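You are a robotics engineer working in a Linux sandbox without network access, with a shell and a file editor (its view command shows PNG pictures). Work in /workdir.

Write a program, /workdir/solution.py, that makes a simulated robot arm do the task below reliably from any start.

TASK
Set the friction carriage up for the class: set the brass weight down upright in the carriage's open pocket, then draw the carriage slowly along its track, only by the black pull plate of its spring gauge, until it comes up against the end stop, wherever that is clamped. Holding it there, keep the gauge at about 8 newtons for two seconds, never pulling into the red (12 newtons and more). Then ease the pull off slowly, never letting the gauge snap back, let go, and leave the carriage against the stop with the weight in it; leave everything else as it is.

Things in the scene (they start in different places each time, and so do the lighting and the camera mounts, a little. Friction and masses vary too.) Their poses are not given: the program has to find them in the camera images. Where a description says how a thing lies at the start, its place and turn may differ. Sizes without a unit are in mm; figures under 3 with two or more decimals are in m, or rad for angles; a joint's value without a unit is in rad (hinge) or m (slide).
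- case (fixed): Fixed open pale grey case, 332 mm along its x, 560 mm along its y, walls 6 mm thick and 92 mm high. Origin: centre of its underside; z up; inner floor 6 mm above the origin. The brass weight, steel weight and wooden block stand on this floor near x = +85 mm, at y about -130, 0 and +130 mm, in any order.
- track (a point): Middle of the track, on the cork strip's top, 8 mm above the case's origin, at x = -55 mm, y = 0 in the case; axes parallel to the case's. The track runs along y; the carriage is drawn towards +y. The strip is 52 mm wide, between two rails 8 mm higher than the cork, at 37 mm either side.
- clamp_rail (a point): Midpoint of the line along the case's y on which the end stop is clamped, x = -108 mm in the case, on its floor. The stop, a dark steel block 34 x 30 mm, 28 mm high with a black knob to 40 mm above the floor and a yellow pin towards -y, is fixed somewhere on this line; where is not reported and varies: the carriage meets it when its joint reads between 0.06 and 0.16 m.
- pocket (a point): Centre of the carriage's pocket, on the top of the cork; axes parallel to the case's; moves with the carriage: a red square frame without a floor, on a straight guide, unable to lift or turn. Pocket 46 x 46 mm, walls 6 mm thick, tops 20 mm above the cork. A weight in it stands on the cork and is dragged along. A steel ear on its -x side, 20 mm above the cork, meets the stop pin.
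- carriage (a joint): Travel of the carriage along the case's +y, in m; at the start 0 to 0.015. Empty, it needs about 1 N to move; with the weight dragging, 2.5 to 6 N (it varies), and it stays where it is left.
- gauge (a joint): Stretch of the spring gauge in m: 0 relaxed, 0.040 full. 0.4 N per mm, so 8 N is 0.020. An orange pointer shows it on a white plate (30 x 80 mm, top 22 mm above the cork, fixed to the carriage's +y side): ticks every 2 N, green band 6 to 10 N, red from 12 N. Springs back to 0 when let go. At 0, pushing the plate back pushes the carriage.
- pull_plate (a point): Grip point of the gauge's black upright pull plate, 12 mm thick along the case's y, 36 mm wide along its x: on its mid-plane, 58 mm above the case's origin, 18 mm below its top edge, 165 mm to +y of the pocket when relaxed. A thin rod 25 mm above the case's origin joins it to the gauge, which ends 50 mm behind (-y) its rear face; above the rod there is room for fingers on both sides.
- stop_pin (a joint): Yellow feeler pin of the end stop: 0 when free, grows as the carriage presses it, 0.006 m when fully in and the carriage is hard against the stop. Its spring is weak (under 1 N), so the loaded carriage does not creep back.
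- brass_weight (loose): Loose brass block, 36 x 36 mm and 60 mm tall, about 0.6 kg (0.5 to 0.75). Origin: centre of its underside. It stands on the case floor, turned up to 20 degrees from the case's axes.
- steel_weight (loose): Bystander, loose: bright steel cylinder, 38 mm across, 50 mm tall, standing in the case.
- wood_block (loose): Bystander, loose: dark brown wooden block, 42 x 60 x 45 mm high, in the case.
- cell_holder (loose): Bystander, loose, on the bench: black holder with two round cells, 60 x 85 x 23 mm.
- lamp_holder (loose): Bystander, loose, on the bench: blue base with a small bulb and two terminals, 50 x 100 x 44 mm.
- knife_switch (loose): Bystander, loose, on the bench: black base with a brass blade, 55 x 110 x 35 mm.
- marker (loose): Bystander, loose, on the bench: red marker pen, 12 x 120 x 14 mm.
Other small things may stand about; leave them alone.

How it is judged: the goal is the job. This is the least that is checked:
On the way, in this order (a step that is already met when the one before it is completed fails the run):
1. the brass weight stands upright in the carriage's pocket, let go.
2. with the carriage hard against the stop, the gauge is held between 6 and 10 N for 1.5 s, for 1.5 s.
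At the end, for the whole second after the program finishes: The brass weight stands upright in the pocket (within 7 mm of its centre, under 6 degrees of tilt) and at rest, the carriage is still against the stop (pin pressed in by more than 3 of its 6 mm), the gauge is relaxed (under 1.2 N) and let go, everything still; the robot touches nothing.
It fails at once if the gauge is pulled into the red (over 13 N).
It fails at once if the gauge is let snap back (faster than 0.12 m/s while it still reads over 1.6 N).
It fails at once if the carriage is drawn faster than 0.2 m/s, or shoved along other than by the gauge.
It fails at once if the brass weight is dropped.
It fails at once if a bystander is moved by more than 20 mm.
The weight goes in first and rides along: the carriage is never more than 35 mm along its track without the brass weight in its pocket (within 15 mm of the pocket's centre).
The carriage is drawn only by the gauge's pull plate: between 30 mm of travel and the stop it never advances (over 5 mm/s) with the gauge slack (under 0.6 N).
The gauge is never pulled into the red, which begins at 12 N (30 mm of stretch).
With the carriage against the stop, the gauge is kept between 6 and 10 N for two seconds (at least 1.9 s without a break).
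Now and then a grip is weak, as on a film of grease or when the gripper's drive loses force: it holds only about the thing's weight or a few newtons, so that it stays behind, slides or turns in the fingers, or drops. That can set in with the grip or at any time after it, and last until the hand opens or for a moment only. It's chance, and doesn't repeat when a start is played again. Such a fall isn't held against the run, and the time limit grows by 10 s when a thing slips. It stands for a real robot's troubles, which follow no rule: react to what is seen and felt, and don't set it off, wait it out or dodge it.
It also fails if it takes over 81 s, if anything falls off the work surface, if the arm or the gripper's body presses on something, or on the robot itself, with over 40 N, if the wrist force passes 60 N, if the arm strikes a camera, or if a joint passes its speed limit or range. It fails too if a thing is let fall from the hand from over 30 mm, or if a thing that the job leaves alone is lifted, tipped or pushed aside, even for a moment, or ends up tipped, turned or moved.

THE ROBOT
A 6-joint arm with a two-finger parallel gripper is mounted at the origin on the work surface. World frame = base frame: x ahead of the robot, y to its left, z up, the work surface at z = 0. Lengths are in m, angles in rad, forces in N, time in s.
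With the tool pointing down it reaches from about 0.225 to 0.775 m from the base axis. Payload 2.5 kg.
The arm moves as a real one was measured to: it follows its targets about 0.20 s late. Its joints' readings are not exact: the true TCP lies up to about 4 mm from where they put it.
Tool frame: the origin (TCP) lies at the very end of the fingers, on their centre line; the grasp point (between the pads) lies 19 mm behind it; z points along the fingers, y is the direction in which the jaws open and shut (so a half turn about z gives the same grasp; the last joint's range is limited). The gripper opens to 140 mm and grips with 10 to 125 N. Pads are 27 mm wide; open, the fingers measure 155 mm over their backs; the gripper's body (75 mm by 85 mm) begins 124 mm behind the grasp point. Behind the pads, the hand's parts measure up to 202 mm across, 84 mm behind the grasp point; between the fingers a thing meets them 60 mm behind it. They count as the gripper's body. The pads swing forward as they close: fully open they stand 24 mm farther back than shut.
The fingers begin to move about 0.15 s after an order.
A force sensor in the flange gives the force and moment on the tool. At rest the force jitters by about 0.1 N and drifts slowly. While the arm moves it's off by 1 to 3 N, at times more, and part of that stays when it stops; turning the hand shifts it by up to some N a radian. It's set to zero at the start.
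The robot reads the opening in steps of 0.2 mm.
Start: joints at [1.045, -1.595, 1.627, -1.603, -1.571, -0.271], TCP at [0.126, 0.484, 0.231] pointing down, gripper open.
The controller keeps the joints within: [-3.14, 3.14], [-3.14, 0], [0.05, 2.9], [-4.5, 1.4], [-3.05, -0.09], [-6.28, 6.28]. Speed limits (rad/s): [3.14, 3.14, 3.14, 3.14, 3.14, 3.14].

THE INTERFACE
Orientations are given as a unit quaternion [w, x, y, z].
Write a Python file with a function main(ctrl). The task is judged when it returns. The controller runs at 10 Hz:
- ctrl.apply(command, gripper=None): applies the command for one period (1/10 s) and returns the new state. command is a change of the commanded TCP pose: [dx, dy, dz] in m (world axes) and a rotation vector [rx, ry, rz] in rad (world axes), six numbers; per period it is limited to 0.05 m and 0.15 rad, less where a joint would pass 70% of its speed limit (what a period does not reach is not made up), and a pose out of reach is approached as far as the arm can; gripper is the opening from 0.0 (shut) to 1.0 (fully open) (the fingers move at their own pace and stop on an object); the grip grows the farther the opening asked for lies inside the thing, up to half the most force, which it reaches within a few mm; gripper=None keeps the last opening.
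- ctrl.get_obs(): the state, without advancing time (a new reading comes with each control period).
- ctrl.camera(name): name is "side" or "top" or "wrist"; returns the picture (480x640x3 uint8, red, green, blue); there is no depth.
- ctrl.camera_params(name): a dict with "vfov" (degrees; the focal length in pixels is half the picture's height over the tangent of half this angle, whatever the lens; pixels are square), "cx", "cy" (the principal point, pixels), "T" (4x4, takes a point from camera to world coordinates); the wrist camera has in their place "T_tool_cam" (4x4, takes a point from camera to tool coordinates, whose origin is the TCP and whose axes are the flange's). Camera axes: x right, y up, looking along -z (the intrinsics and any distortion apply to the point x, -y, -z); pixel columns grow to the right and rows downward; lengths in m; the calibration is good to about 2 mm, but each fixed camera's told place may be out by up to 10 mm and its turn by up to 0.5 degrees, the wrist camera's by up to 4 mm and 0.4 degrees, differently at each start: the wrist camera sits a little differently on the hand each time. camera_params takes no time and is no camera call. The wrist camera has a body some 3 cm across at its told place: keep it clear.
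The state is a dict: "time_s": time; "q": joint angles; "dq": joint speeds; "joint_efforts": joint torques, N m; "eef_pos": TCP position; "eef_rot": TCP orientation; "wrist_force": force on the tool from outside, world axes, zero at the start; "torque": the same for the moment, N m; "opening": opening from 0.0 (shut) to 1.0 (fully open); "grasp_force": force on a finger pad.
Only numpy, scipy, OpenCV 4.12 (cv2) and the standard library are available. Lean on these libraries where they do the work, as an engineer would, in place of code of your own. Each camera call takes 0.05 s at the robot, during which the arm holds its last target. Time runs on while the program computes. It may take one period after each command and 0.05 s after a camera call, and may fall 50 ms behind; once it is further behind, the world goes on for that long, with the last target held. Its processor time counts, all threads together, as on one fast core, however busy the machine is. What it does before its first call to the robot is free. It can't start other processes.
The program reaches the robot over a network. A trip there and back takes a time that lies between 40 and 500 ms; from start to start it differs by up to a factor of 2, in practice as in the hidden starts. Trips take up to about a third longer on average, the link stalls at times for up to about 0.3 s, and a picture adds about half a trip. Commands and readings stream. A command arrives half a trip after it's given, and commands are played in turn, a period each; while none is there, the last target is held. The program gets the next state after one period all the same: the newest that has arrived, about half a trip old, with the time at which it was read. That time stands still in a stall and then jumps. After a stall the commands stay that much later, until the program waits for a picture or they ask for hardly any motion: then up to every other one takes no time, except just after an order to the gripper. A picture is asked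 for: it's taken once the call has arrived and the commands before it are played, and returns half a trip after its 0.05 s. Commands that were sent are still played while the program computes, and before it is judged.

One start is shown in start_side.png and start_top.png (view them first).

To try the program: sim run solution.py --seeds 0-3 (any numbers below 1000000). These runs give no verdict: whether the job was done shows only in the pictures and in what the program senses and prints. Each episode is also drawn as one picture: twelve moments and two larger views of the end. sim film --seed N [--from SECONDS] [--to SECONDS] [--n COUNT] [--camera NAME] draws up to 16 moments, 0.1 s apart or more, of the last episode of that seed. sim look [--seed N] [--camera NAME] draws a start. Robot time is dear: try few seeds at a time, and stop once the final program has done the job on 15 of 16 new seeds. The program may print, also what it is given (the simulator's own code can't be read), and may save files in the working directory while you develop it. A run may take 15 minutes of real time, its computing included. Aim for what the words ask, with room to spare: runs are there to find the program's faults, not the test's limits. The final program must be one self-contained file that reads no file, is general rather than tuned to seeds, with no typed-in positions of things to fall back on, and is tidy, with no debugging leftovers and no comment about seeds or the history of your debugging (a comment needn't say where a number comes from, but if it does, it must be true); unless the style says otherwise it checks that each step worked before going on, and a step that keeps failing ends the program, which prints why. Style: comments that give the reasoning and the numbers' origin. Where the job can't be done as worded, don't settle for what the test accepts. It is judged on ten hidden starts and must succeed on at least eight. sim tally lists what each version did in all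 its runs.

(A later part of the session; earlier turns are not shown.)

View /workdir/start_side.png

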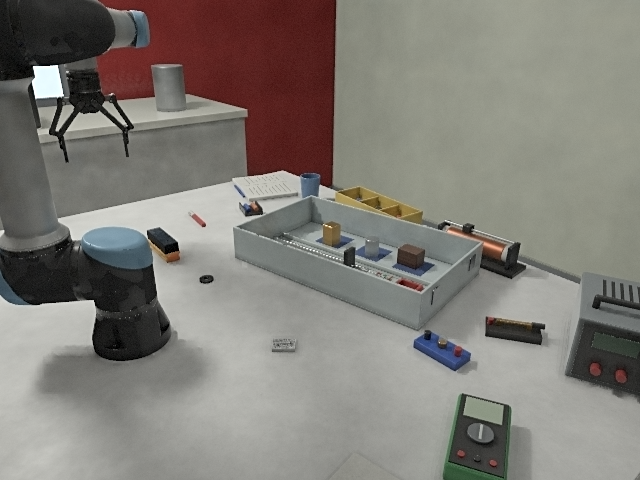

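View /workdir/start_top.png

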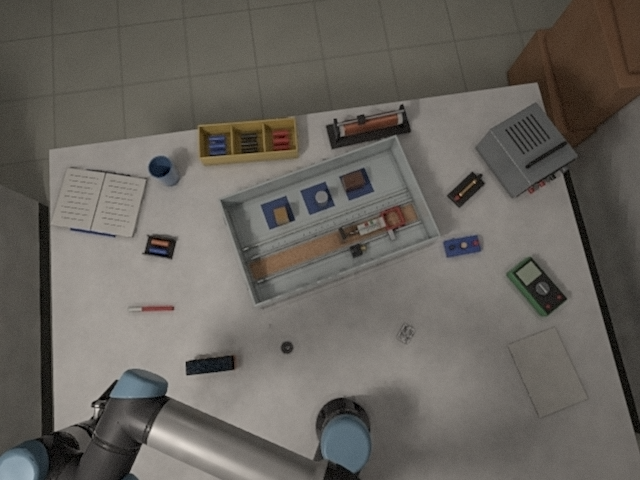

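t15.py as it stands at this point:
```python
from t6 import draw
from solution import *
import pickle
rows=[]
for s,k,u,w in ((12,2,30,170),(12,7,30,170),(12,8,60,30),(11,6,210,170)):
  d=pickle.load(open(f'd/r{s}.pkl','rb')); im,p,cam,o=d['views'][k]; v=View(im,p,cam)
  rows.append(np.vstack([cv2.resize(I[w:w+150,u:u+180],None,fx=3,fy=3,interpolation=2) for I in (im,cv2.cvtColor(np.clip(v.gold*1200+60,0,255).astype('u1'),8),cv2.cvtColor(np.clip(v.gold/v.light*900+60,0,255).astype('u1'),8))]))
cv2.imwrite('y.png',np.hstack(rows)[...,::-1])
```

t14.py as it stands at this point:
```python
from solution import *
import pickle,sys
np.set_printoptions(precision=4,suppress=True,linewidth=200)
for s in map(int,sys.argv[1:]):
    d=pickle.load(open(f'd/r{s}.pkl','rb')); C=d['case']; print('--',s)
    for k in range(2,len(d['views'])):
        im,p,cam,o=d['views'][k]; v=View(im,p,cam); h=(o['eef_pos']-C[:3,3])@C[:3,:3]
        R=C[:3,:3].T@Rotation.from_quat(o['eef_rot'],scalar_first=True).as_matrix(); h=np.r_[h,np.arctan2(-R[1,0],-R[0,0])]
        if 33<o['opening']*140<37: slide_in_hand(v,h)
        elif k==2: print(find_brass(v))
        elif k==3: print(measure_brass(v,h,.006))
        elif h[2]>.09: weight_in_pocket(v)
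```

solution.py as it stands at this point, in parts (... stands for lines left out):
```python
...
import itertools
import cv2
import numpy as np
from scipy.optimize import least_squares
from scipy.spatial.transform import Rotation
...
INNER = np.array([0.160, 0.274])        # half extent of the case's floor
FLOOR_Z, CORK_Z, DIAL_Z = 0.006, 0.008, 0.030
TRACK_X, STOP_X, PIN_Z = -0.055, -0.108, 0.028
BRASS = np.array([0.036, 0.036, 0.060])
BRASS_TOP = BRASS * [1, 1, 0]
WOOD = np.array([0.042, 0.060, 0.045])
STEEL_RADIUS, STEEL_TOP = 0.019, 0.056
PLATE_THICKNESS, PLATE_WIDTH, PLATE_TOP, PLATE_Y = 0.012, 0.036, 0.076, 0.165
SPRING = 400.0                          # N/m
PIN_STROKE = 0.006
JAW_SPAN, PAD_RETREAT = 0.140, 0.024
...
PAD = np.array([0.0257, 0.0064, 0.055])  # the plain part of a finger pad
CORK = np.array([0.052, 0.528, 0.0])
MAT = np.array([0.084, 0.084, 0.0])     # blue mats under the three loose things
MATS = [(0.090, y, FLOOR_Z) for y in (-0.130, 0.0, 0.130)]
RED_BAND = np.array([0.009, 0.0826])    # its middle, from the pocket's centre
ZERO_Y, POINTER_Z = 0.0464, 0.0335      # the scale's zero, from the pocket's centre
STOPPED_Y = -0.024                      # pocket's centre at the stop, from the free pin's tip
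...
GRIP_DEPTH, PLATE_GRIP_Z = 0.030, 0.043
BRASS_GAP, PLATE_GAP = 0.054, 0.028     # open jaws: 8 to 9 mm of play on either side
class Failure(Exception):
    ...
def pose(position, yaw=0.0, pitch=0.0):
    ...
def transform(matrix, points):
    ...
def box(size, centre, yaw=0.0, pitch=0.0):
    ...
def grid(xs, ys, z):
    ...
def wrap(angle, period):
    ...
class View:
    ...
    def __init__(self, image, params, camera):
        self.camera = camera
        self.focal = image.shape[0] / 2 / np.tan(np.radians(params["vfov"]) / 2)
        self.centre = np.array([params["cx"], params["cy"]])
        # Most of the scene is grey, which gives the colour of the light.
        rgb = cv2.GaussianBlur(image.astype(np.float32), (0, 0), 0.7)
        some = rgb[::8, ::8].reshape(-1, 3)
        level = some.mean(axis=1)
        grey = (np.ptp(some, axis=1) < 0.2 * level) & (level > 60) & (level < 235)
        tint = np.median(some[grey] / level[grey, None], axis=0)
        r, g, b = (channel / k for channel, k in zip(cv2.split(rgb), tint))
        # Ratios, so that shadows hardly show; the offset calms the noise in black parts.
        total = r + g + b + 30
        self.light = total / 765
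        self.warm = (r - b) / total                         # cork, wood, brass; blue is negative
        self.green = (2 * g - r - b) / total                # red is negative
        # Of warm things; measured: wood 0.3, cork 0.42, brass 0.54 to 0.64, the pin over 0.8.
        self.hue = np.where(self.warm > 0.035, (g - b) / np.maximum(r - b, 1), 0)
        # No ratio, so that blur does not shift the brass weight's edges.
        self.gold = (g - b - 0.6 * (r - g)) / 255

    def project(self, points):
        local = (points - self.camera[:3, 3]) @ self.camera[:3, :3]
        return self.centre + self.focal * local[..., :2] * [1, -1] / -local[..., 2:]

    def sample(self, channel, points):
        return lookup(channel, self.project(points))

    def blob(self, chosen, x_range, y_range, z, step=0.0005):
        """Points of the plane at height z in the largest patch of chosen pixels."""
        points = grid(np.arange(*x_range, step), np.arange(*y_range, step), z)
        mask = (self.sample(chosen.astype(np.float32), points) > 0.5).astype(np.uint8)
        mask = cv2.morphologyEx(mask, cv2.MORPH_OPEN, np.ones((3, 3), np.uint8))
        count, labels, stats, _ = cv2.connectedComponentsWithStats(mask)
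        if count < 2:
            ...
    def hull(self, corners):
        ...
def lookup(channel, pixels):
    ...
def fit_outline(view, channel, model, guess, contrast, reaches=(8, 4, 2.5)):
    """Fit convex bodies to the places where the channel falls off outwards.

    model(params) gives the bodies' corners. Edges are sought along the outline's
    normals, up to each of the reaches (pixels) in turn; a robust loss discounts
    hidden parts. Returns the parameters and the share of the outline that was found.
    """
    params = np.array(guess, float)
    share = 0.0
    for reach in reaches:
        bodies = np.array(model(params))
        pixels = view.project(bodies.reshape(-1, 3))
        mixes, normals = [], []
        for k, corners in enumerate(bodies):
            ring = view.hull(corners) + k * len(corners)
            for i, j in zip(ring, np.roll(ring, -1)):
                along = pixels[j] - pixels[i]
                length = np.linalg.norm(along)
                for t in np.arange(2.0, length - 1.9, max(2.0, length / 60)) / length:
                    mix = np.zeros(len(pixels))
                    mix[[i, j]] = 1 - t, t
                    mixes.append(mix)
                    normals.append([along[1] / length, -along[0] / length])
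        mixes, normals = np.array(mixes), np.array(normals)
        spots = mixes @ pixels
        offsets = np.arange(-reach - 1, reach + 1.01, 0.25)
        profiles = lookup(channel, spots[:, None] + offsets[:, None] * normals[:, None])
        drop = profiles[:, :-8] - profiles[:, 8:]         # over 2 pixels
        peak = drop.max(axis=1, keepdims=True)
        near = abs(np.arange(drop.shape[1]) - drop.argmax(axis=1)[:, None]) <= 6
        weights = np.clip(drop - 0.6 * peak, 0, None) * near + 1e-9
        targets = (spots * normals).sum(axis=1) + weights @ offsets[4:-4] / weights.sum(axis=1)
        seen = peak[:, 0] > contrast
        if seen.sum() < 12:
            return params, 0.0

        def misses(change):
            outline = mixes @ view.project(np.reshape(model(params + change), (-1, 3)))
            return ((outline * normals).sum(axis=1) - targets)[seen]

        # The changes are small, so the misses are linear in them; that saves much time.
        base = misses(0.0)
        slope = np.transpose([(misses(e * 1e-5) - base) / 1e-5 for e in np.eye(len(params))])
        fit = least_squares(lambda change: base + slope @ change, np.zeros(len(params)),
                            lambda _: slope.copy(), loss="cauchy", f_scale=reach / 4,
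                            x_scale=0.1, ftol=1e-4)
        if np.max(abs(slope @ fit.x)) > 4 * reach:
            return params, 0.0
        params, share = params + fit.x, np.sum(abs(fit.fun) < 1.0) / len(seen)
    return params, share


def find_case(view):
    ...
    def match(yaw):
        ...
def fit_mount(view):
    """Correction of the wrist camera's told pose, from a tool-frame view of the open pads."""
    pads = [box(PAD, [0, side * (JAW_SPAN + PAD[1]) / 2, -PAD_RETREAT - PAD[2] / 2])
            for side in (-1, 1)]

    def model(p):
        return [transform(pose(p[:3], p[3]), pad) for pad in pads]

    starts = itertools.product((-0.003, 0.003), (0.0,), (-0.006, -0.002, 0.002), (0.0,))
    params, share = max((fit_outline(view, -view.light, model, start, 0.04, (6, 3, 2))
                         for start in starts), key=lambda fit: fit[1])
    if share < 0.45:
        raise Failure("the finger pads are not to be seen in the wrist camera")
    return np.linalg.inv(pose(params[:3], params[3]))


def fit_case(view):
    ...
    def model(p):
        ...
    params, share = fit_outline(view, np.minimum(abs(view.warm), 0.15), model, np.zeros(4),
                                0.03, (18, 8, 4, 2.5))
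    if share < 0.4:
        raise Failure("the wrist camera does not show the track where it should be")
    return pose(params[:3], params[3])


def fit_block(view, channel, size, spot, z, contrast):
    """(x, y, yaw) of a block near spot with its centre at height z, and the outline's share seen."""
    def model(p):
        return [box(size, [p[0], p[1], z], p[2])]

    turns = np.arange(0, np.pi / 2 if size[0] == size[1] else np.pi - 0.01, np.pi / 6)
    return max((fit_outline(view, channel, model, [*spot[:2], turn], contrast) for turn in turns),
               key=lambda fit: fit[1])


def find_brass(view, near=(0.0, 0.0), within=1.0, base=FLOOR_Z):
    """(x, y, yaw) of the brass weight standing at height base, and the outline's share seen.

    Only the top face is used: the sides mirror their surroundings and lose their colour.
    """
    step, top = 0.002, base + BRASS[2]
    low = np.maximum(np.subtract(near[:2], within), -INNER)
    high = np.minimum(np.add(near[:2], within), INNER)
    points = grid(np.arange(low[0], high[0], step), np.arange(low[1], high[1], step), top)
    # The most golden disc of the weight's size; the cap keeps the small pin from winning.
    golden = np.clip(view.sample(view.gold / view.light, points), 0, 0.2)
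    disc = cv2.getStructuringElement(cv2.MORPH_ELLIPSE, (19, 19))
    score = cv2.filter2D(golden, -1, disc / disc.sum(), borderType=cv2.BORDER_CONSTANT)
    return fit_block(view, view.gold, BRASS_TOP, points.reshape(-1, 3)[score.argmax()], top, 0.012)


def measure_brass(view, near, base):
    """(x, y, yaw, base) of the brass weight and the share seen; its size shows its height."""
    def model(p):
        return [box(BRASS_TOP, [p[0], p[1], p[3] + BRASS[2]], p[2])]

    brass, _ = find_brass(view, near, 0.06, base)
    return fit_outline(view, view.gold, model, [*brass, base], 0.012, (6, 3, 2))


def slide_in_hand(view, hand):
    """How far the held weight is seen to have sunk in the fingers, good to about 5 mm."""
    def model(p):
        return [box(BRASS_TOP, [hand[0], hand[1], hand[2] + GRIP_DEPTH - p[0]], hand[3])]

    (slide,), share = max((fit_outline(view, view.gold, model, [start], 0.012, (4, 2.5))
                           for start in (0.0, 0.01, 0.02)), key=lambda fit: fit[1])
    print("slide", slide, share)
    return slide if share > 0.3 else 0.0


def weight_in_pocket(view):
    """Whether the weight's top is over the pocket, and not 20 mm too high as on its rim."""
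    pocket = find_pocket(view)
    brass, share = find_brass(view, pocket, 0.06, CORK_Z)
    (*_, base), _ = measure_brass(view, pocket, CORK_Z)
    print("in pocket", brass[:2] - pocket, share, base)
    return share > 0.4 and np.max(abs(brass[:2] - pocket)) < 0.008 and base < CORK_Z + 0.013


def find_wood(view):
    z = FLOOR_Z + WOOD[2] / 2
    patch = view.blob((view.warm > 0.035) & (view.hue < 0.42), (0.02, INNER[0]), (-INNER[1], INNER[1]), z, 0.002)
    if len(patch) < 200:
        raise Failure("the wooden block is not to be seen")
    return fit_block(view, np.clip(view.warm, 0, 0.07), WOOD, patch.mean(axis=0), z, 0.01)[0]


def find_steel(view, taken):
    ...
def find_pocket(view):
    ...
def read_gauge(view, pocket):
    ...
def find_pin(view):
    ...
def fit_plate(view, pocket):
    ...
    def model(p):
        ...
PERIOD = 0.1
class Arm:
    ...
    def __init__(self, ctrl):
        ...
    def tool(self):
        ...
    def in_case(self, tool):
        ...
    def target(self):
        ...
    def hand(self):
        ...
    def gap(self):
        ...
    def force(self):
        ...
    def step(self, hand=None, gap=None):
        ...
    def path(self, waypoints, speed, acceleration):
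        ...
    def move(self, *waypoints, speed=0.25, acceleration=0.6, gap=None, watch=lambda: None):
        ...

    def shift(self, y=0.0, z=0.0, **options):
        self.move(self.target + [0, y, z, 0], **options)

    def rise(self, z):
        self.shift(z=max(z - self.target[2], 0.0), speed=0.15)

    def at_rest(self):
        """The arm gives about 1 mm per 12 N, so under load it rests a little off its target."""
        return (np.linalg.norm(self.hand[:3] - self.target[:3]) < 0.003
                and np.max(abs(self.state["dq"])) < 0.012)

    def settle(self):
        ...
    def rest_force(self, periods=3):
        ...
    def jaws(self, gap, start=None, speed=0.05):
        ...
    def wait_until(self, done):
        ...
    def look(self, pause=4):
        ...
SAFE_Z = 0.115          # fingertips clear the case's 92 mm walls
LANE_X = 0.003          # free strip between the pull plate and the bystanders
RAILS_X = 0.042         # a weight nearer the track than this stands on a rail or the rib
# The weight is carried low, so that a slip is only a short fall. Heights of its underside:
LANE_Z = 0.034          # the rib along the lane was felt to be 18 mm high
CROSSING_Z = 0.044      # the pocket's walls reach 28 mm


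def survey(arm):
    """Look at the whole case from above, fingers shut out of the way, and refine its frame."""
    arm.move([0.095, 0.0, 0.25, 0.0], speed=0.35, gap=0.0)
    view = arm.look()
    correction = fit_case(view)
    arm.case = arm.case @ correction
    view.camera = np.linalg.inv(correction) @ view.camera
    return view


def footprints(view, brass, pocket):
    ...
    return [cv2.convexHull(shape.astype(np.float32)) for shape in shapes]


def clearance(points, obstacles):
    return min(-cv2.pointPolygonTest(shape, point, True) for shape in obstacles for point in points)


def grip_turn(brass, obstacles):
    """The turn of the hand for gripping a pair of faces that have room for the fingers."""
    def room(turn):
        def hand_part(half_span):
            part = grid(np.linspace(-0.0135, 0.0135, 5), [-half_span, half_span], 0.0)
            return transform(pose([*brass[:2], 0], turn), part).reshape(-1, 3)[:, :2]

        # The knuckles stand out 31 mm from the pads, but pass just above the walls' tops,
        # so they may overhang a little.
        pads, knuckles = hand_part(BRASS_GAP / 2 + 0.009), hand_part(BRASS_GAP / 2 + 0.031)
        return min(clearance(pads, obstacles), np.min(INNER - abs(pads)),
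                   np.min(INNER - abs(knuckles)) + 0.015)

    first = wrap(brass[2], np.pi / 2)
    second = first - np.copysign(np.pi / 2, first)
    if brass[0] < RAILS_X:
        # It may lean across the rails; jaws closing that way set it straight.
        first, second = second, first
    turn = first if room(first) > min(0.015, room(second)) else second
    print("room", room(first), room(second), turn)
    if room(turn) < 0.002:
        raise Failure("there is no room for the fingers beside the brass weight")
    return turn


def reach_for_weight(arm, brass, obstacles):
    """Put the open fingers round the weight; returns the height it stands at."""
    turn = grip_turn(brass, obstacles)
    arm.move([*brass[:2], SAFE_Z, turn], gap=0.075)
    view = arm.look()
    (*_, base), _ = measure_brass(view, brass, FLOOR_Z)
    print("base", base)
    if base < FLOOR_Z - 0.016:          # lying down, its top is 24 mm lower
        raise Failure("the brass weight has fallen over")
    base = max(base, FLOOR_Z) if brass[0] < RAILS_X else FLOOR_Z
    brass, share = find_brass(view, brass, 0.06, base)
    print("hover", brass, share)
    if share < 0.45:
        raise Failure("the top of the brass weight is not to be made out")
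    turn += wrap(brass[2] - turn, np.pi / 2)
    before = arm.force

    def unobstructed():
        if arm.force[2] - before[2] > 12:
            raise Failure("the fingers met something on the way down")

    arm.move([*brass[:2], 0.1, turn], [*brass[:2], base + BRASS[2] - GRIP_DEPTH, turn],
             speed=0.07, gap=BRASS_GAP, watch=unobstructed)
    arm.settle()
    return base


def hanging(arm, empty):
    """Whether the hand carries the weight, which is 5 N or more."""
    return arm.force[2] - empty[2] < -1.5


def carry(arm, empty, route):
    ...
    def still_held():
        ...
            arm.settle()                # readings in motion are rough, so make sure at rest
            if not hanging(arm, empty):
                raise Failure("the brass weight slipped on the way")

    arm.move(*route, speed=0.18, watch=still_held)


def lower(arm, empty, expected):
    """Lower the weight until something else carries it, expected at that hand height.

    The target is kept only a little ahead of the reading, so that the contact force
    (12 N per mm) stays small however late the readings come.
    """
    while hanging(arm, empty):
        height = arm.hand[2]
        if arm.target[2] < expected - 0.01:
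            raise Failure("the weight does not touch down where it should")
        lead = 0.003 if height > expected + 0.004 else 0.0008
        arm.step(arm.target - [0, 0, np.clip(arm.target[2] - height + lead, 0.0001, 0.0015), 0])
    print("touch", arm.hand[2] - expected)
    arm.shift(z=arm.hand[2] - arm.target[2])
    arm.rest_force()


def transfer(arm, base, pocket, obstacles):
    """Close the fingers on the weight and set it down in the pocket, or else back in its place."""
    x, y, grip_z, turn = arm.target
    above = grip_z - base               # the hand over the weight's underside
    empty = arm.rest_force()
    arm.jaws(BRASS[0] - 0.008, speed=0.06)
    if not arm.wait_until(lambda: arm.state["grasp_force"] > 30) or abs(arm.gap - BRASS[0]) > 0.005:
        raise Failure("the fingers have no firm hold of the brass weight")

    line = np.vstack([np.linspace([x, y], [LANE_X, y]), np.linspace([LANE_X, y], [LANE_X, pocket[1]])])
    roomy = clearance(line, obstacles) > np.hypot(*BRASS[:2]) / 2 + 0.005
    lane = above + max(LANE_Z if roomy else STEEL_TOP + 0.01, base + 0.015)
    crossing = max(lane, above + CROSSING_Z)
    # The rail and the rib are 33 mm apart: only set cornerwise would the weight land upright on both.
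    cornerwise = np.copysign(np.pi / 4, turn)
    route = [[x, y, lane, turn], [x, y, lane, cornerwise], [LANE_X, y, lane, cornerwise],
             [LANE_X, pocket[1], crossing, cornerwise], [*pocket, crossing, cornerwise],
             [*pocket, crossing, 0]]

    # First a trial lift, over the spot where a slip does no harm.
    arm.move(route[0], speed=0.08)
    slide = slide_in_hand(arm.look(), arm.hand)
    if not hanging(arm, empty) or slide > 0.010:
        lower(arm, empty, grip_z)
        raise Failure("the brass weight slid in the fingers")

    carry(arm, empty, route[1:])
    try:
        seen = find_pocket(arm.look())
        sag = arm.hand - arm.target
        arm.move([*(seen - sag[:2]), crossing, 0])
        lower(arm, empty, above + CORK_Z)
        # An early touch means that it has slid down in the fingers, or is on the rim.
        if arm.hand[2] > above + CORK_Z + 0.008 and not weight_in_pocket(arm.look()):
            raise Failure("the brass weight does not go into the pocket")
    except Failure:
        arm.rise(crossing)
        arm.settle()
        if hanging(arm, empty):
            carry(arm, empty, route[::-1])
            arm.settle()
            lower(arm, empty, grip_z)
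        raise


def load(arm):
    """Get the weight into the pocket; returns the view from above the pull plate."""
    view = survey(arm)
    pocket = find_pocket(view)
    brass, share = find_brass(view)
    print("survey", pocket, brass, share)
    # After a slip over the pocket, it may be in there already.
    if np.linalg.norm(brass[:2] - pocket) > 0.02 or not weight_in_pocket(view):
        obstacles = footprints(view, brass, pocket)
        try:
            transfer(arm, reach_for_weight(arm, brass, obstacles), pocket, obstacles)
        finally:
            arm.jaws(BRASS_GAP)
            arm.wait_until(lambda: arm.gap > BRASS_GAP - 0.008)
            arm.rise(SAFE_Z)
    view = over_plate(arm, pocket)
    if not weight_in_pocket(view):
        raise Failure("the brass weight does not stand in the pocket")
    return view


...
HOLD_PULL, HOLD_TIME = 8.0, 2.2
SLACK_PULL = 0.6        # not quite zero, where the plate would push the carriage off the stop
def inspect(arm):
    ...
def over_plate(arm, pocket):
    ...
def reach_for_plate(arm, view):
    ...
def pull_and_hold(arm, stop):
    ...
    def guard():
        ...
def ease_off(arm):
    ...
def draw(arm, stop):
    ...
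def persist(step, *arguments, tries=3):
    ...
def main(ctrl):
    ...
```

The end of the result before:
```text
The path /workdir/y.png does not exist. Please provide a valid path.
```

```bash
cd /workdir; ls d/k*; sed -i 's/,(11,6,210,170))/)/' t15.py; python3 t15.py; sim film --seed 11 --from 11.5 --to 15.5 --n 16 --camera wrist
```

View /workdir/y.png

```text
picture: /workdir/pics/part_1_11.png
ls: cannot access 'd/k*': No such file or directory
```

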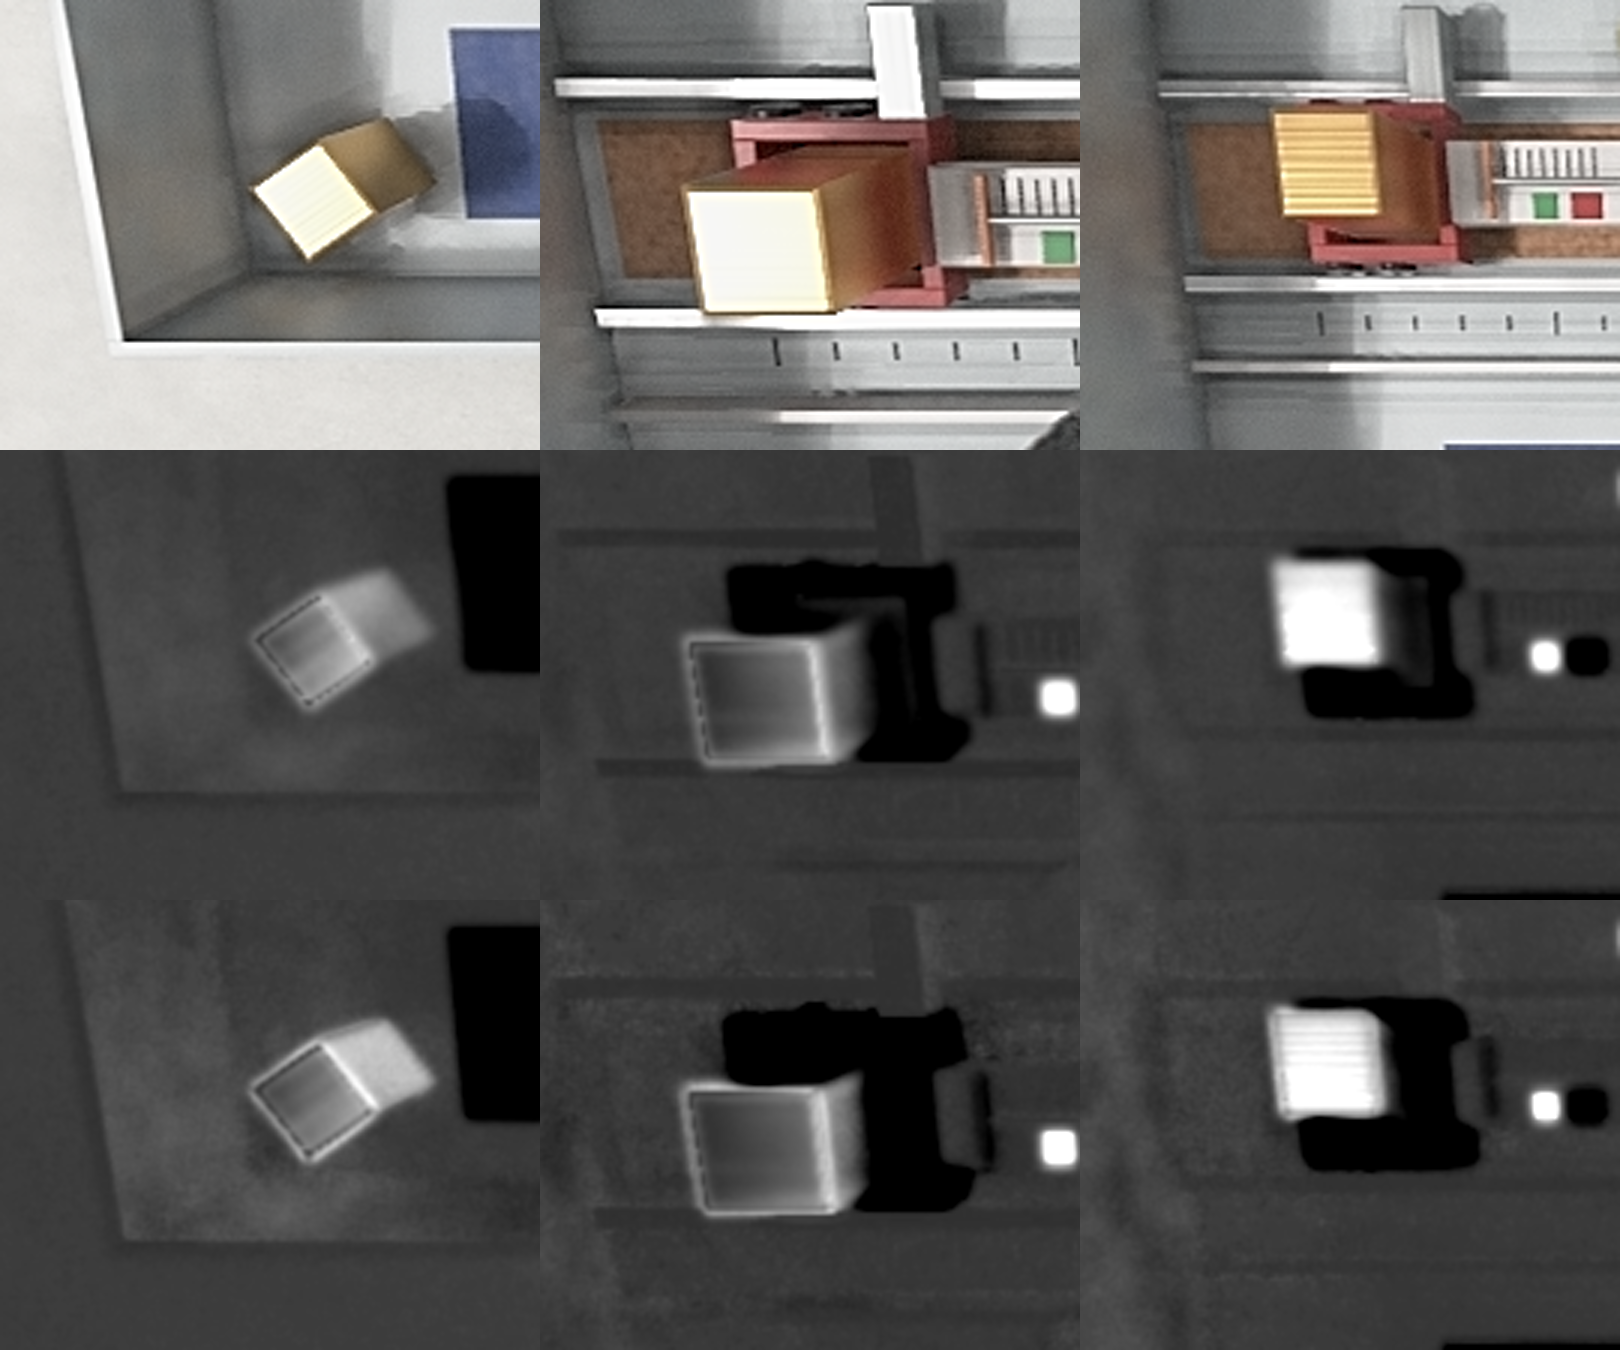

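View /workdir/pics/part_1_11.png

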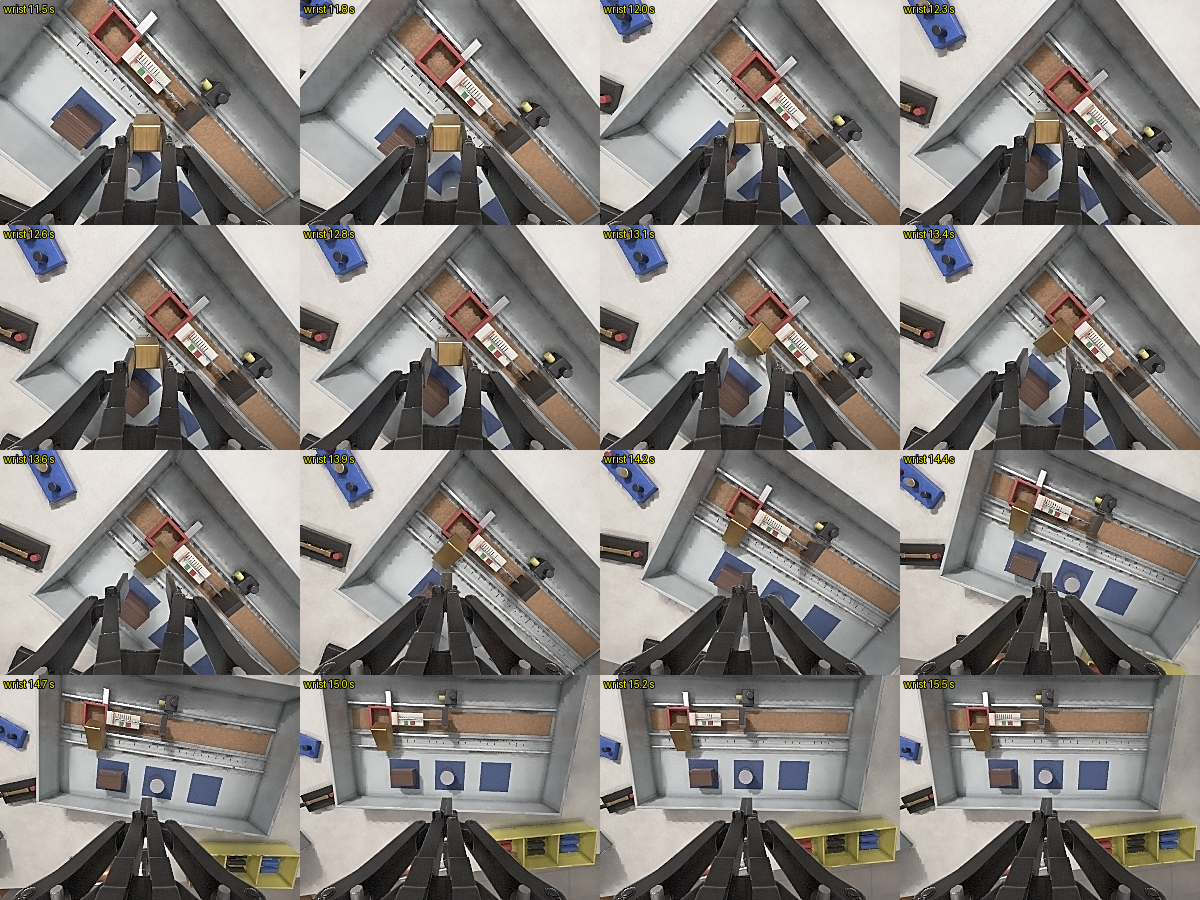

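```bash
cd /workdir; python3 - <<'E'
s=open('p1.py').read()
s=s.replace('''        self.gold = (g - b - 0.6 * (r - g)) / 255
''','''        self.gold = (g - b - 0.6 * (r - g)) / 255
        self.restore_glare(rgb[..., 0] > 240)

    def restore_glare(self, bleached):
        """Glare can bleach the weight's top; a bleached patch with a golden rim is still brass."""
        # The opening drops the thin, bright rails.
        patches = cv2.morphologyEx(bleached.astype(np.uint8), cv2.MORPH_OPEN,
                                   cv2.getStructuringElement(cv2.MORPH_ELLIPSE, (9, 9)))
        count, labels = cv2.connectedComponents(cv2.dilate(patches, np.ones((7, 7), np.uint8)))
        rims = np.where(bleached, 0, labels).ravel()
        golden = np.bincount(rims, self.gold.ravel(), count) > 0.04 * np.bincount(rims, minlength=count)
        golden[0] = False
        brass = cv2.dilate((golden[labels] & bleached).astype(np.uint8), np.ones((3, 3), np.uint8))
        self.gold = np.maximum(self.gold, 0.25 * cv2.GaussianBlur(brass.astype(np.float32), (0, 0), 0.8)
                               - 0.01 - (cv2.dilate(brass, np.ones((3, 3), np.uint8)) == 0))
''')
a=s.index("def measure_brass"); b=s.index("def slide_in_hand")
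s=s[:a]+'''def brass_height(view, brass, base):
    """The height the weight stands at, from the size of its top; good to about 6 mm."""
    def model(p):
        return [box(BRASS_TOP, [p[0], p[1], p[3] + BRASS[2]], p[2])]

    return fit_outline(view, view.gold, model, [*brass, base], 0.012, (6, 3, 2))[0][3]


def lying_share(view, brass, base):
    """How well a long side, facing up, fits where the weight's top was taken to be."""
    z = base + BRASS[0]
    ray = np.append(brass[:2], base + BRASS[2]) - view.camera[:3, 3]
    spot = view.camera[:3, 3] + ray * (z - view.camera[2, 3]) / ray[2]

    def model(p):
        return [box([BRASS[2], BRASS[0], 0], p[:3], p[3])]

    starts = [[*(spot + shift * np.array([np.cos(yaw), np.sin(yaw), 0])), yaw]
              for yaw in brass[2] + np.array([0, np.pi / 2]) for shift in (-0.01, 0.0, 0.01)]
    return max(fit_outline(view, view.gold, model, start, 0.012)[1] for start in starts)


'''+s[b:]
s=s.replace("    (*_, base), _ = measure_brass(view, pocket, CORK_Z)\n","    base = brass_height(view, brass, CORK_Z)\n")
open('p1.py','w').write(s)
E
cat p1.py p2.py > solution.py
cat > t16.py <<'E'
from solution import *
import pickle,time
np.set_printoptions(precision=4,suppress=True,linewidth=200)
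for s,k in ((12,2),(12,3),(12,7),(12,8),(12,9),(0,7),(0,8),(0,9),(1,3),(4,3),(9,3),(7,3),(10,3),(13,3)):
    d=pickle.load(open(f'd/r{s}.pkl','rb')); im,p,cam,o=d['views'][k]; t=time.time(); v=View(im,p,cam); t=time.time()-t
    b,r=find_brass(v); t1=time.time(); print(s,k,b,round(r,2),round(brass_height(v,b,.006),4),round(lying_share(v,b,.006),2),round(t,3),round(time.time()-t1,3))
E
python3 t16.py; python3 t15.py
```

View /workdir/y.png

```text
12 2 [ 0.111  -0.2089  0.5804] 0.67 -0.0165 0.63 0.036 0.061
12 3 [ 0.1089 -0.2095  0.5756] 0.99 0.0034 0.58 0.028 0.064
12 7 [-0.0544 -0.1806 -0.0004] 0.51 -0.0169 0.62 0.021 0.075
12 8 [-0.0544 -0.1814  1.5516] 0.54 -0.0149 0.85 0.02 0.06
12 9 [-0.0545 -0.1811  0.0045] 0.51 -0.0173 0.6 0.018 0.069
0 7 [-0.0001 -0.1942 -0.2951] 0.38 0.0867 0.65 0.018 0.067
Traceback (most recent call last):
  File "/workdir/t16.py", line 6, in <module>
    b,r=find_brass(v); t1=time.time(); print(s,k,b,round(r,2),round(brass_height(v,b,.006),4),round(lying_share(v,b,.006),2),round(t,3),round(time.time()-t1,3))
                                                                                                    ~~~~~~~~~~~^^^^^^^^^^
  File "/workdir/solution.py", line 295, in lying_share
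    return max(fit_outline(view, view.gold, model, start, 0.012)[1] for start in starts)
  File "/workdir/solution.py", line 295, in <genexpr>
    return max(fit_outline(view, view.gold, model, start, 0.012)[1] for start in starts)
               ~~~~~~~~~~~^^^^^^^^^^^^^^^^^^^^^^^^^^^^^^^^^^^^^^
  File "/workdir/solution.py", line 167, in fit_outline
    spots = mixes @ pixels
            ~~~~~~^~~~~~~~
ValueError: matmul: Input operand 1 has a mismatch in its core dimension 0, with gufunc signature (n?,k),(k,m?)->(n?,m?) (size 8 is different from 0)
```

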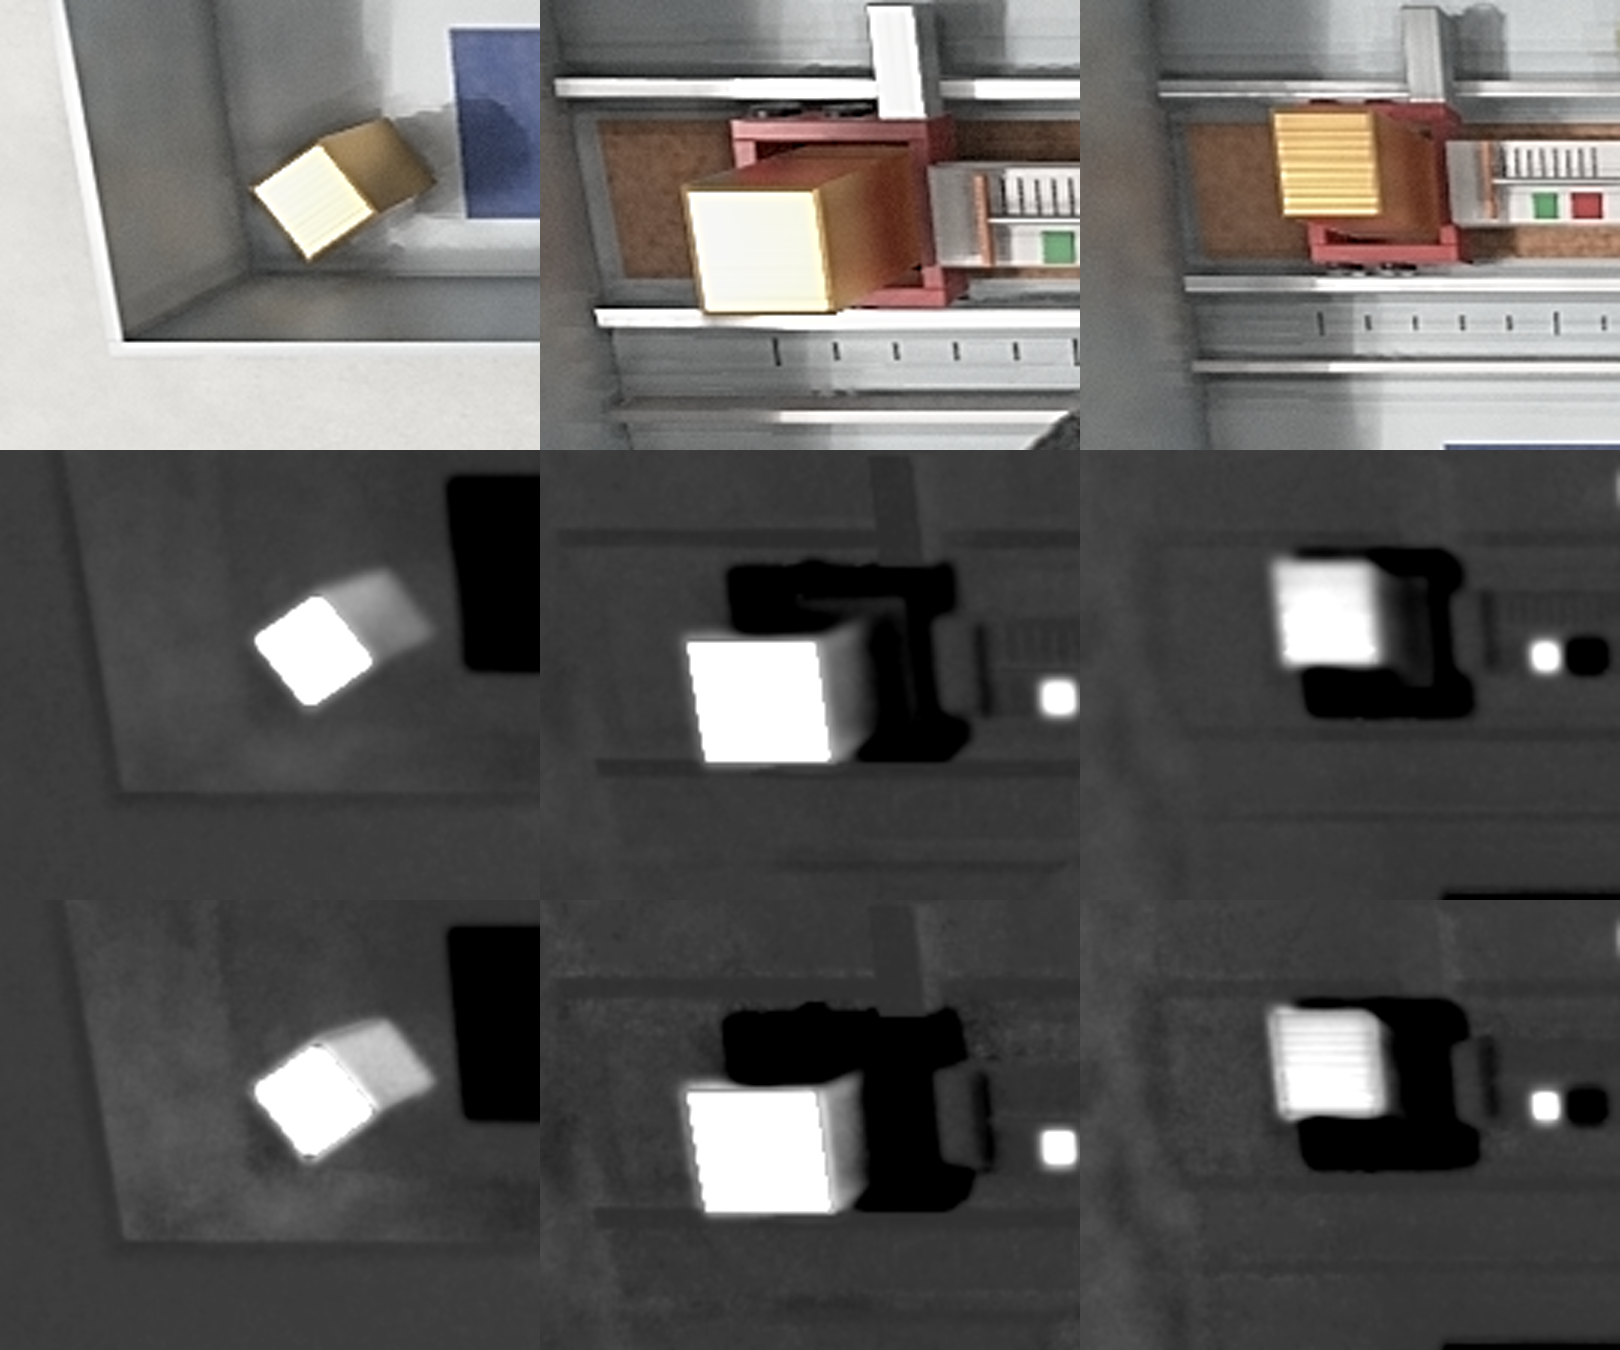

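```bash
cd /workdir; python3 - <<'E'
s=open('p1.py').read()
a=s.index("        brass = cv2.dilate((golden"); b=s.index("    def project")
s=s[:a]+'''        self.gold[cv2.dilate((golden[labels] & bleached).astype(np.uint8), np.ones((3, 3))) > 0] = 0.25

'''+s[b:]
s=s.replace("np.ones((7, 7), np.uint8)","np.ones((7, 7))").replace("np.ones((3, 3), np.uint8)","np.ones((3, 3))")
s=s.replace("        mixes, normals = np.array(mixes)","        if len(mixes) < 12:\n            return params, 0.0\n        mixes, normals = np.array(mixes)")
a=s.index("def fit_block"); b=s.index("def find_brass")
s=s[:a]+'''def best_fit(view, channel, model, starts, contrast, reaches=(8, 4, 2.5)):
    return max((fit_outline(view, channel, model, start, contrast, reaches) for start in starts),
               key=lambda fit: fit[1])


'''+s[b:]
s=s.replace('''"""(x, y, yaw) of the brass weight standing at height base, and the outline's share seen.

    Only the top face is used: the sides mirror their surroundings and lose their colour.
''','''"""(x, y, yaw, width) of the brass weight standing at height base, and the share seen.

    Only the top face is used: the sides mirror their surroundings and lose their colour.
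    The width is left free, as the rounded edges make it seem up to 3 mm less in some lights.
''')
s=s.replace('''    return fit_block(view, view.gold, BRASS_TOP, points.reshape(-1, 3)[score.argmax()], top, 0.012)
''','''    x, y, _ = points.reshape(-1, 3)[score.argmax()]
    (x, y, yaw), _ = best_fit(view, view.gold, lambda p: [box(BRASS_TOP, [*p[:2], top], p[2])],
                              [[x, y, turn * np.pi / 6] for turn in range(3)], 0.012)
    return fit_outline(view, view.gold, lambda p: [box([p[3], p[3], 0], [*p[:2], top], p[2])],
                       [x, y, yaw, BRASS[0]], 0.012, (4, 2.5))
''')
a=s.index("def brass_height"); b=s.index("def lying_share")
s=s[:a]+s[b:]
s=s.replace("    return max(fit_outline(view, view.gold, model, start, 0.012)[1] for start in starts)","    return best_fit(view, view.gold, model, starts, 0.012)[1]")
s=s.replace('''max((fit_outline(view, view.gold, model, [start], 0.012, (4, 2.5))
                           for start in (0.0, 0.01, 0.02)), key=lambda fit: fit[1])''',"best_fit(view, view.gold, model, [[0.0], [0.01], [0.02]], 0.012, (4, 2.5))")
s=s.replace('''max((fit_outline(view, -view.light, model, start, 0.04, (6, 3, 2))
                         for start in starts), key=lambda fit: fit[1])''',"best_fit(view, -view.light, model, starts, 0.04, (6, 3, 2))")
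a=s.index("def weight_in_pocket"); b=s.index("def find_wood")
s=s[:a]+'''def weight_in_pocket(view):
    """Whether the weight's top is over the pocket; on the rim, it would seem 3 mm too wide."""
    pocket = find_pocket(view)
    brass, share = find_brass(view, pocket, 0.06, CORK_Z)
    print("in pocket", brass[:2] - pocket, share, brass[3])
    return share > 0.45 and np.max(abs(brass[:2] - pocket)) < 0.008 and brass[3] < BRASS[0] + 0.002


'''+s[b:]
s=s.replace("    return fit_block(view, np.clip(view.warm, 0, 0.07), WOOD, patch.mean(axis=0), z, 0.01)[0]","""    starts = [[*patch.mean(axis=0)[:2], turn * np.pi / 6] for turn in range(6)]
    return best_fit(view, np.clip(view.warm, 0, 0.07), lambda p: [box(WOOD, [*p[:2], z], p[2])],
                    starts, 0.01)[0]""")
open('p1.py','w').write(s)

s=open('p2.py').read()
s=s.replace('''    def at_rest''','''    def creep(self, lead):
        """One period downwards, with the target no more than lead below the reading.

        That bounds the force of a contact (12 N per mm) however late the readings come.
        """
        self.step(self.target - [0, 0, np.clip(self.target[2] - self.hand[2] + lead, 0.0001, 0.0015), 0])

    def at_rest''')
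a=s.index("def reach_for_weight"); b=s.index("def hanging")
s=s[:a]+'''def reach_for_weight(arm, brass, pocket, obstacles):
    """Put the open fingers round the weight; returns the height it stands at."""
    # Away from the flat floor it has come to rest after a slip, and may lean.
    astray = brass[0] < RAILS_X
    on_rim = np.max(abs(brass[:2] - pocket)) < 0.04
    base = RIM_Z if on_rim else RAILS_Z if astray else FLOOR_Z
    turn = grip_turn(brass, obstacles, across=astray)
    arm.move([*brass[:2], SAFE_Z, turn], gap=0.075)
    view = arm.look()
    brass, share = find_brass(view, brass, 0.06, base)
    print("hover", brass, share)
    if share < 0.5 or share < 0.8 and lying_share(view, brass, base) > share:
        raise Failure("the brass weight is not seen to stand upright")
    turn += wrap(brass[2] - turn, np.pi / 2)
    before, top = arm.force, base + BRASS[2]

    def unobstructed():
        if arm.force[2] - before[2] > 10:
            raise Failure("the fingers met something on the way down")

    if astray:
        arm.move([*brass[:2], SAFE_Z, turn], [*brass[:2], top, turn], speed=0.07, gap=0.068)
        while arm.target[2] > top - GRIP_DEPTH:
            arm.creep(0.003)
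            unobstructed()
    else:
        arm.move([*brass[:2], 0.1, turn], [*brass[:2], top - GRIP_DEPTH, turn],
                 speed=0.07, gap=BRASS_GAP, watch=unobstructed)
    arm.settle()
    return base


'''+s[b:]
s=s.replace("def grip_turn(brass, obstacles):","def grip_turn(brass, obstacles, across):").replace('''    if brass[0] < RAILS_X:
        # It may lean across the rails; jaws closing that way set it straight.
''','''    if across:      # jaws that close across the rails set a weight straight that leans on one
''')
a=s.index("def lower(arm"); b=s.index('    print("touch"')
s=s[:a]+'''def lower(arm, empty, expected):
    """Lower the weight until something else carries it, expected at that hand height."""
    while hanging(arm, empty):
        if arm.target[2] < expected - 0.012:
            raise Failure("the weight does not touch down where it should")
        arm.creep(0.003 if arm.hand[2] > expected + 0.004 else 0.0008)
'''+s[b:]
a=s.index("    # The rail and the rib are"); b=s.index("    # First a trial")
s=s[:a]+'''    # The hand turns first: with the jaws along the lane, a weight that sinks onto the rails
    # is pushed along upright by one pad until the hand has stopped.
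    route = [[x, y, lane, turn], [x, y, lane, 0], [LANE_X, y, lane, 0], [LANE_X, pocket[1], lane, 0],
             [LANE_X, pocket[1], crossing, 0], [*pocket, crossing, 0]]

'''+s[b:]
a=s.index("LANE_X = "); b=s.index("def survey")
s=s[:a]+'''# The lane runs between the pull plate and the bystanders, over the near rail and a rib.
LANE_X = 0.0015
RAILS_X = 0.042         # a weight nearer the track than this stands on the rail or the rib
RAILS_Z, RIM_Z = 0.014, 0.028           # where it then stands, roughly, or on the pocket's rim
# The weight is carried low, so that a slip is only a short fall. Heights of its underside:
LANE_Z = 0.029          # the rib was felt to be 18 mm high
CROSSING_Z = RIM_Z + 0.014


'''+s[b:]
s=s.replace("reach_for_weight(arm, brass, obstacles), pocket","reach_for_weight(arm, brass, pocket, obstacles), pocket")
s=s.replace("            arm.jaws(BRASS_GAP)\n","            arm.jaws(max(BRASS_GAP, arm.gap))\n")
open('p2.py','w').write(s)
E
cat p1.py p2.py > solution.py; sed -i 's/round(brass_height(v,b,.006),4),//' t16.py; python3 t16.py; sed -i 's/measure_brass(v,h,.006)/find_brass(v,h,.06)/' t14.py;  python3 t14.py 1 2 3 4 5 6 7 8 9 10 13
```

```text
12 2 [ 0.1101 -0.2089  0.5854  0.0348] 1.0 0.61 0.032 0.048
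12 3 [ 0.1089 -0.2095  0.5752  0.0356] 0.98 0.58 0.025 0.049
12 7 [-0.0558 -0.1816 -0.0022  0.0336] 1.0 0.6 0.018 0.052
12 8 [-0.055  -0.182   1.5605  0.0342] 0.97 0.84 0.019 0.049
12 9 [-0.0559 -0.1821 -0.0047  0.0335] 1.0 0.59 0.02 0.051
0 7 [-0.0013 -0.19   -0.2402  0.0426] 0.47 0.64 0.018 0.061
0 8 [-0.0119 -0.2087  0.0251  0.0306] 0.62 0.7 0.019 0.045
0 9 [-0.0007 -0.1893 -0.213   0.043 ] 0.42 0.64 0.021 0.052
1 3 [ 0.0693 -0.1202  0.2133  0.0356] 1.0 0.63 0.019 0.047
4 3 [0.0637 0.0257 1.6582 0.0352] 0.97 0.63 0.021 0.046
9 3 [0.1065 0.2043 0.572  0.0357] 0.88 0.59 0.029 0.052
7 3 [ 0.1078 -0.161   0.8106  0.036 ] 0.94 0.59 0.02 0.052
10 3 [ 0.0879 -0.1246  1.5047  0.0354] 1.0 0.65 0.02 0.051
13 3 [ 0.0855 -0.0113  0.985   0.0355] 0.99 0.61 0.02 0.054
-- 1
(array([ 0.0709, -0.1191,  0.2177,  0.0359]), np.float64(1.0))
(array([ 0.0693, -0.1202,  0.2133,  0.0356]), np.float64(1.0))
slide 0.002171167621350347 0.5405405405405406
slide 0.005406115855745985 0.4351851851851852
in pocket [-0.0011  0.0013] 0.9411764705882353 0.03522235041050065
in pocket [-0.0009 -0.0031] 0.9647058823529412 0.035056130915898064
-- 2
(array([0.0751, 0.0321, 1.3876, 0.0358]), np.float64(0.9821428571428571))
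(array([ 0.0747,  0.0317, -0.1847,  0.0359]), np.float64(0.9876543209876543))
slide 0.0016188324739568314 0.5315315315315315
slide 0.0014381537046506644 0.7567567567567568
in pocket [-0.0008  0.002 ] 0.9885057471264368 0.03582928700148738
in pocket [-0.0013 -0.0028] 0.9883720930232558 0.03558522605854553
-- 3
(array([ 0.0842, -0.132 ,  0.1766,  0.0361]), np.float64(1.0))
(array([ 0.083 , -0.1332,  0.1691,  0.0356]), np.float64(1.0))
slide 0.005732191585949672 0.47706422018348627
slide 0.004496743266294351 0.5945945945945946
in pocket [-0.0009  0.0011] 0.9885057471264368 0.03558657381237769
in pocket [-0.0005 -0.0037] 0.9886363636363636 0.035544274572986145
-- 4
(array([0.0645, 0.0252, 0.0882, 0.0353]), np.float64(0.9245283018867925))
(array([0.0638, 0.0257, 1.6576, 0.0352]), np.float64(0.9746835443037974))
slide 0.0013124432540038513 0.6486486486486487
slide 0.001843179189568263 0.6090909090909091
in pocket [-0.0007  0.001 ] 0.9764705882352941 0.03492844467624471
in pocket [-0.0005 -0.0032] 0.9647058823529412 0.03480936216261552
-- 5
(array([ 0.1099, -0.1411,  1.6452,  0.0361]), np.float64(0.9811320754716981))
(array([ 0.1094, -0.1432,  0.0826,  0.0355]), np.float64(0.9876543209876543))
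slide 0.0014689281404752 0.6576576576576577
slide 0.0013846130447887047 0.6306306306306306
in pocket [-0.001   0.0021] 0.9767441860465116 0.03566544796942155
in pocket [-0.0012 -0.0028] 0.9425287356321839 0.035792437292791766
-- 6
(array([ 0.0729,  0.0244, -0.4191,  0.0359]), np.float64(1.0))
(array([ 0.0719,  0.0244, -0.4119,  0.036 ]), np.float64(1.0))
slide 0.001492624819882556 0.6696428571428571
slide 0.0009837116167335119 0.5752212389380531
in pocket [-0.0005  0.0012] 0.9069767441860465 0.03515357650368017
in pocket [-0.0012 -0.003 ] 0.8837209302325582 0.03516411307238067
-- 7
(array([ 0.1105, -0.1579,  0.8063,  0.0366]), np.float64(0.9259259259259259))
(array([ 0.1078, -0.161 ,  0.8105,  0.036 ]), np.float64(0.9390243902439024))
slide 0.0029690621581794432 0.7027027027027027
slide 0.0041666358617572855 0.6936936936936937
in pocket [-0.0013  0.0017] 0.9882352941176471 0.03519065470940879
in pocket [-0.001  -0.0031] 0.9883720930232558 0.0352785046985728
-- 8
(array([ 0.1015, -0.1326, -0.5261,  0.0355]), np.float64(1.0))
(array([ 0.0997, -0.1355,  1.045 ,  0.0354]), np.float64(1.0))
slide 0.0014929991671651381 0.5315315315315315
slide 0.0019232221979838936 0.5945945945945946
in pocket [-0.0017  0.0022] 0.7727272727272727 0.036029776153945155
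in pocket [-0.0016 -0.0027] 0.8953488372093024 0.03557844298730591
-- 9
(array([0.1064, 0.2038, 0.5736, 0.0357]), np.float64(0.9272727272727272))
(array([0.1065, 0.2043, 0.5722, 0.0357]), np.float64(0.8765432098765432))
slide 0.002218195553321551 0.5315315315315315
slide 0.00028608467768262685 0.5855855855855856
in pocket [-0.0001  0.0022] 0.9883720930232558 0.035637517411199034
in pocket [ 0.0001 -0.0027] 1.0 0.03554093221490716
-- 10
(array([ 0.0894, -0.1236, -0.074 ,  0.0361]), np.float64(0.9814814814814815))
(array([ 0.0879, -0.1245, -0.0659,  0.0354]), np.float64(1.0))
slide 0.02996397543668585 0.696969696969697
in pocket [-91.0681 -90.9885] 0.0 182.08011849215941
in pocket [-0.1079 -0.1533] 0.05 0.279919149491289
slide 0.004146074936819296 0.7870370370370371
slide 0.0016688197705808337 0.7247706422018348
in pocket [-0.0007  0.0006] 0.9876543209876543 0.03547793828153034
in pocket [-0.0007  0.0008] 0.9876543209876543 0.03553178286412662
in pocket [-0.0008 -0.0034] 0.9876543209876543 0.03562382334418241
-- 13
(array([ 0.0852, -0.0102,  0.9949,  0.0357]), np.float64(1.0))
(array([ 0.0855, -0.0113,  0.9841,  0.0355]), np.float64(0.9876543209876543))
slide 0.0008281033216325727 0.6036036036036037
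slide -3.0238806627205274e-05 0.6428571428571429
in pocket [0.     0.0026] 0.975609756097561 0.03565838769484388
in pocket [0.0001 0.0027] 0.9876543209876543 0.03557679210418177
in pocket [-0.0002 -0.003 ] 0.9878048780487805 0.035557781437046306
in pocket [ 0.0002 -0.0028] 0.9876543209876543 0.03537066086679207
```

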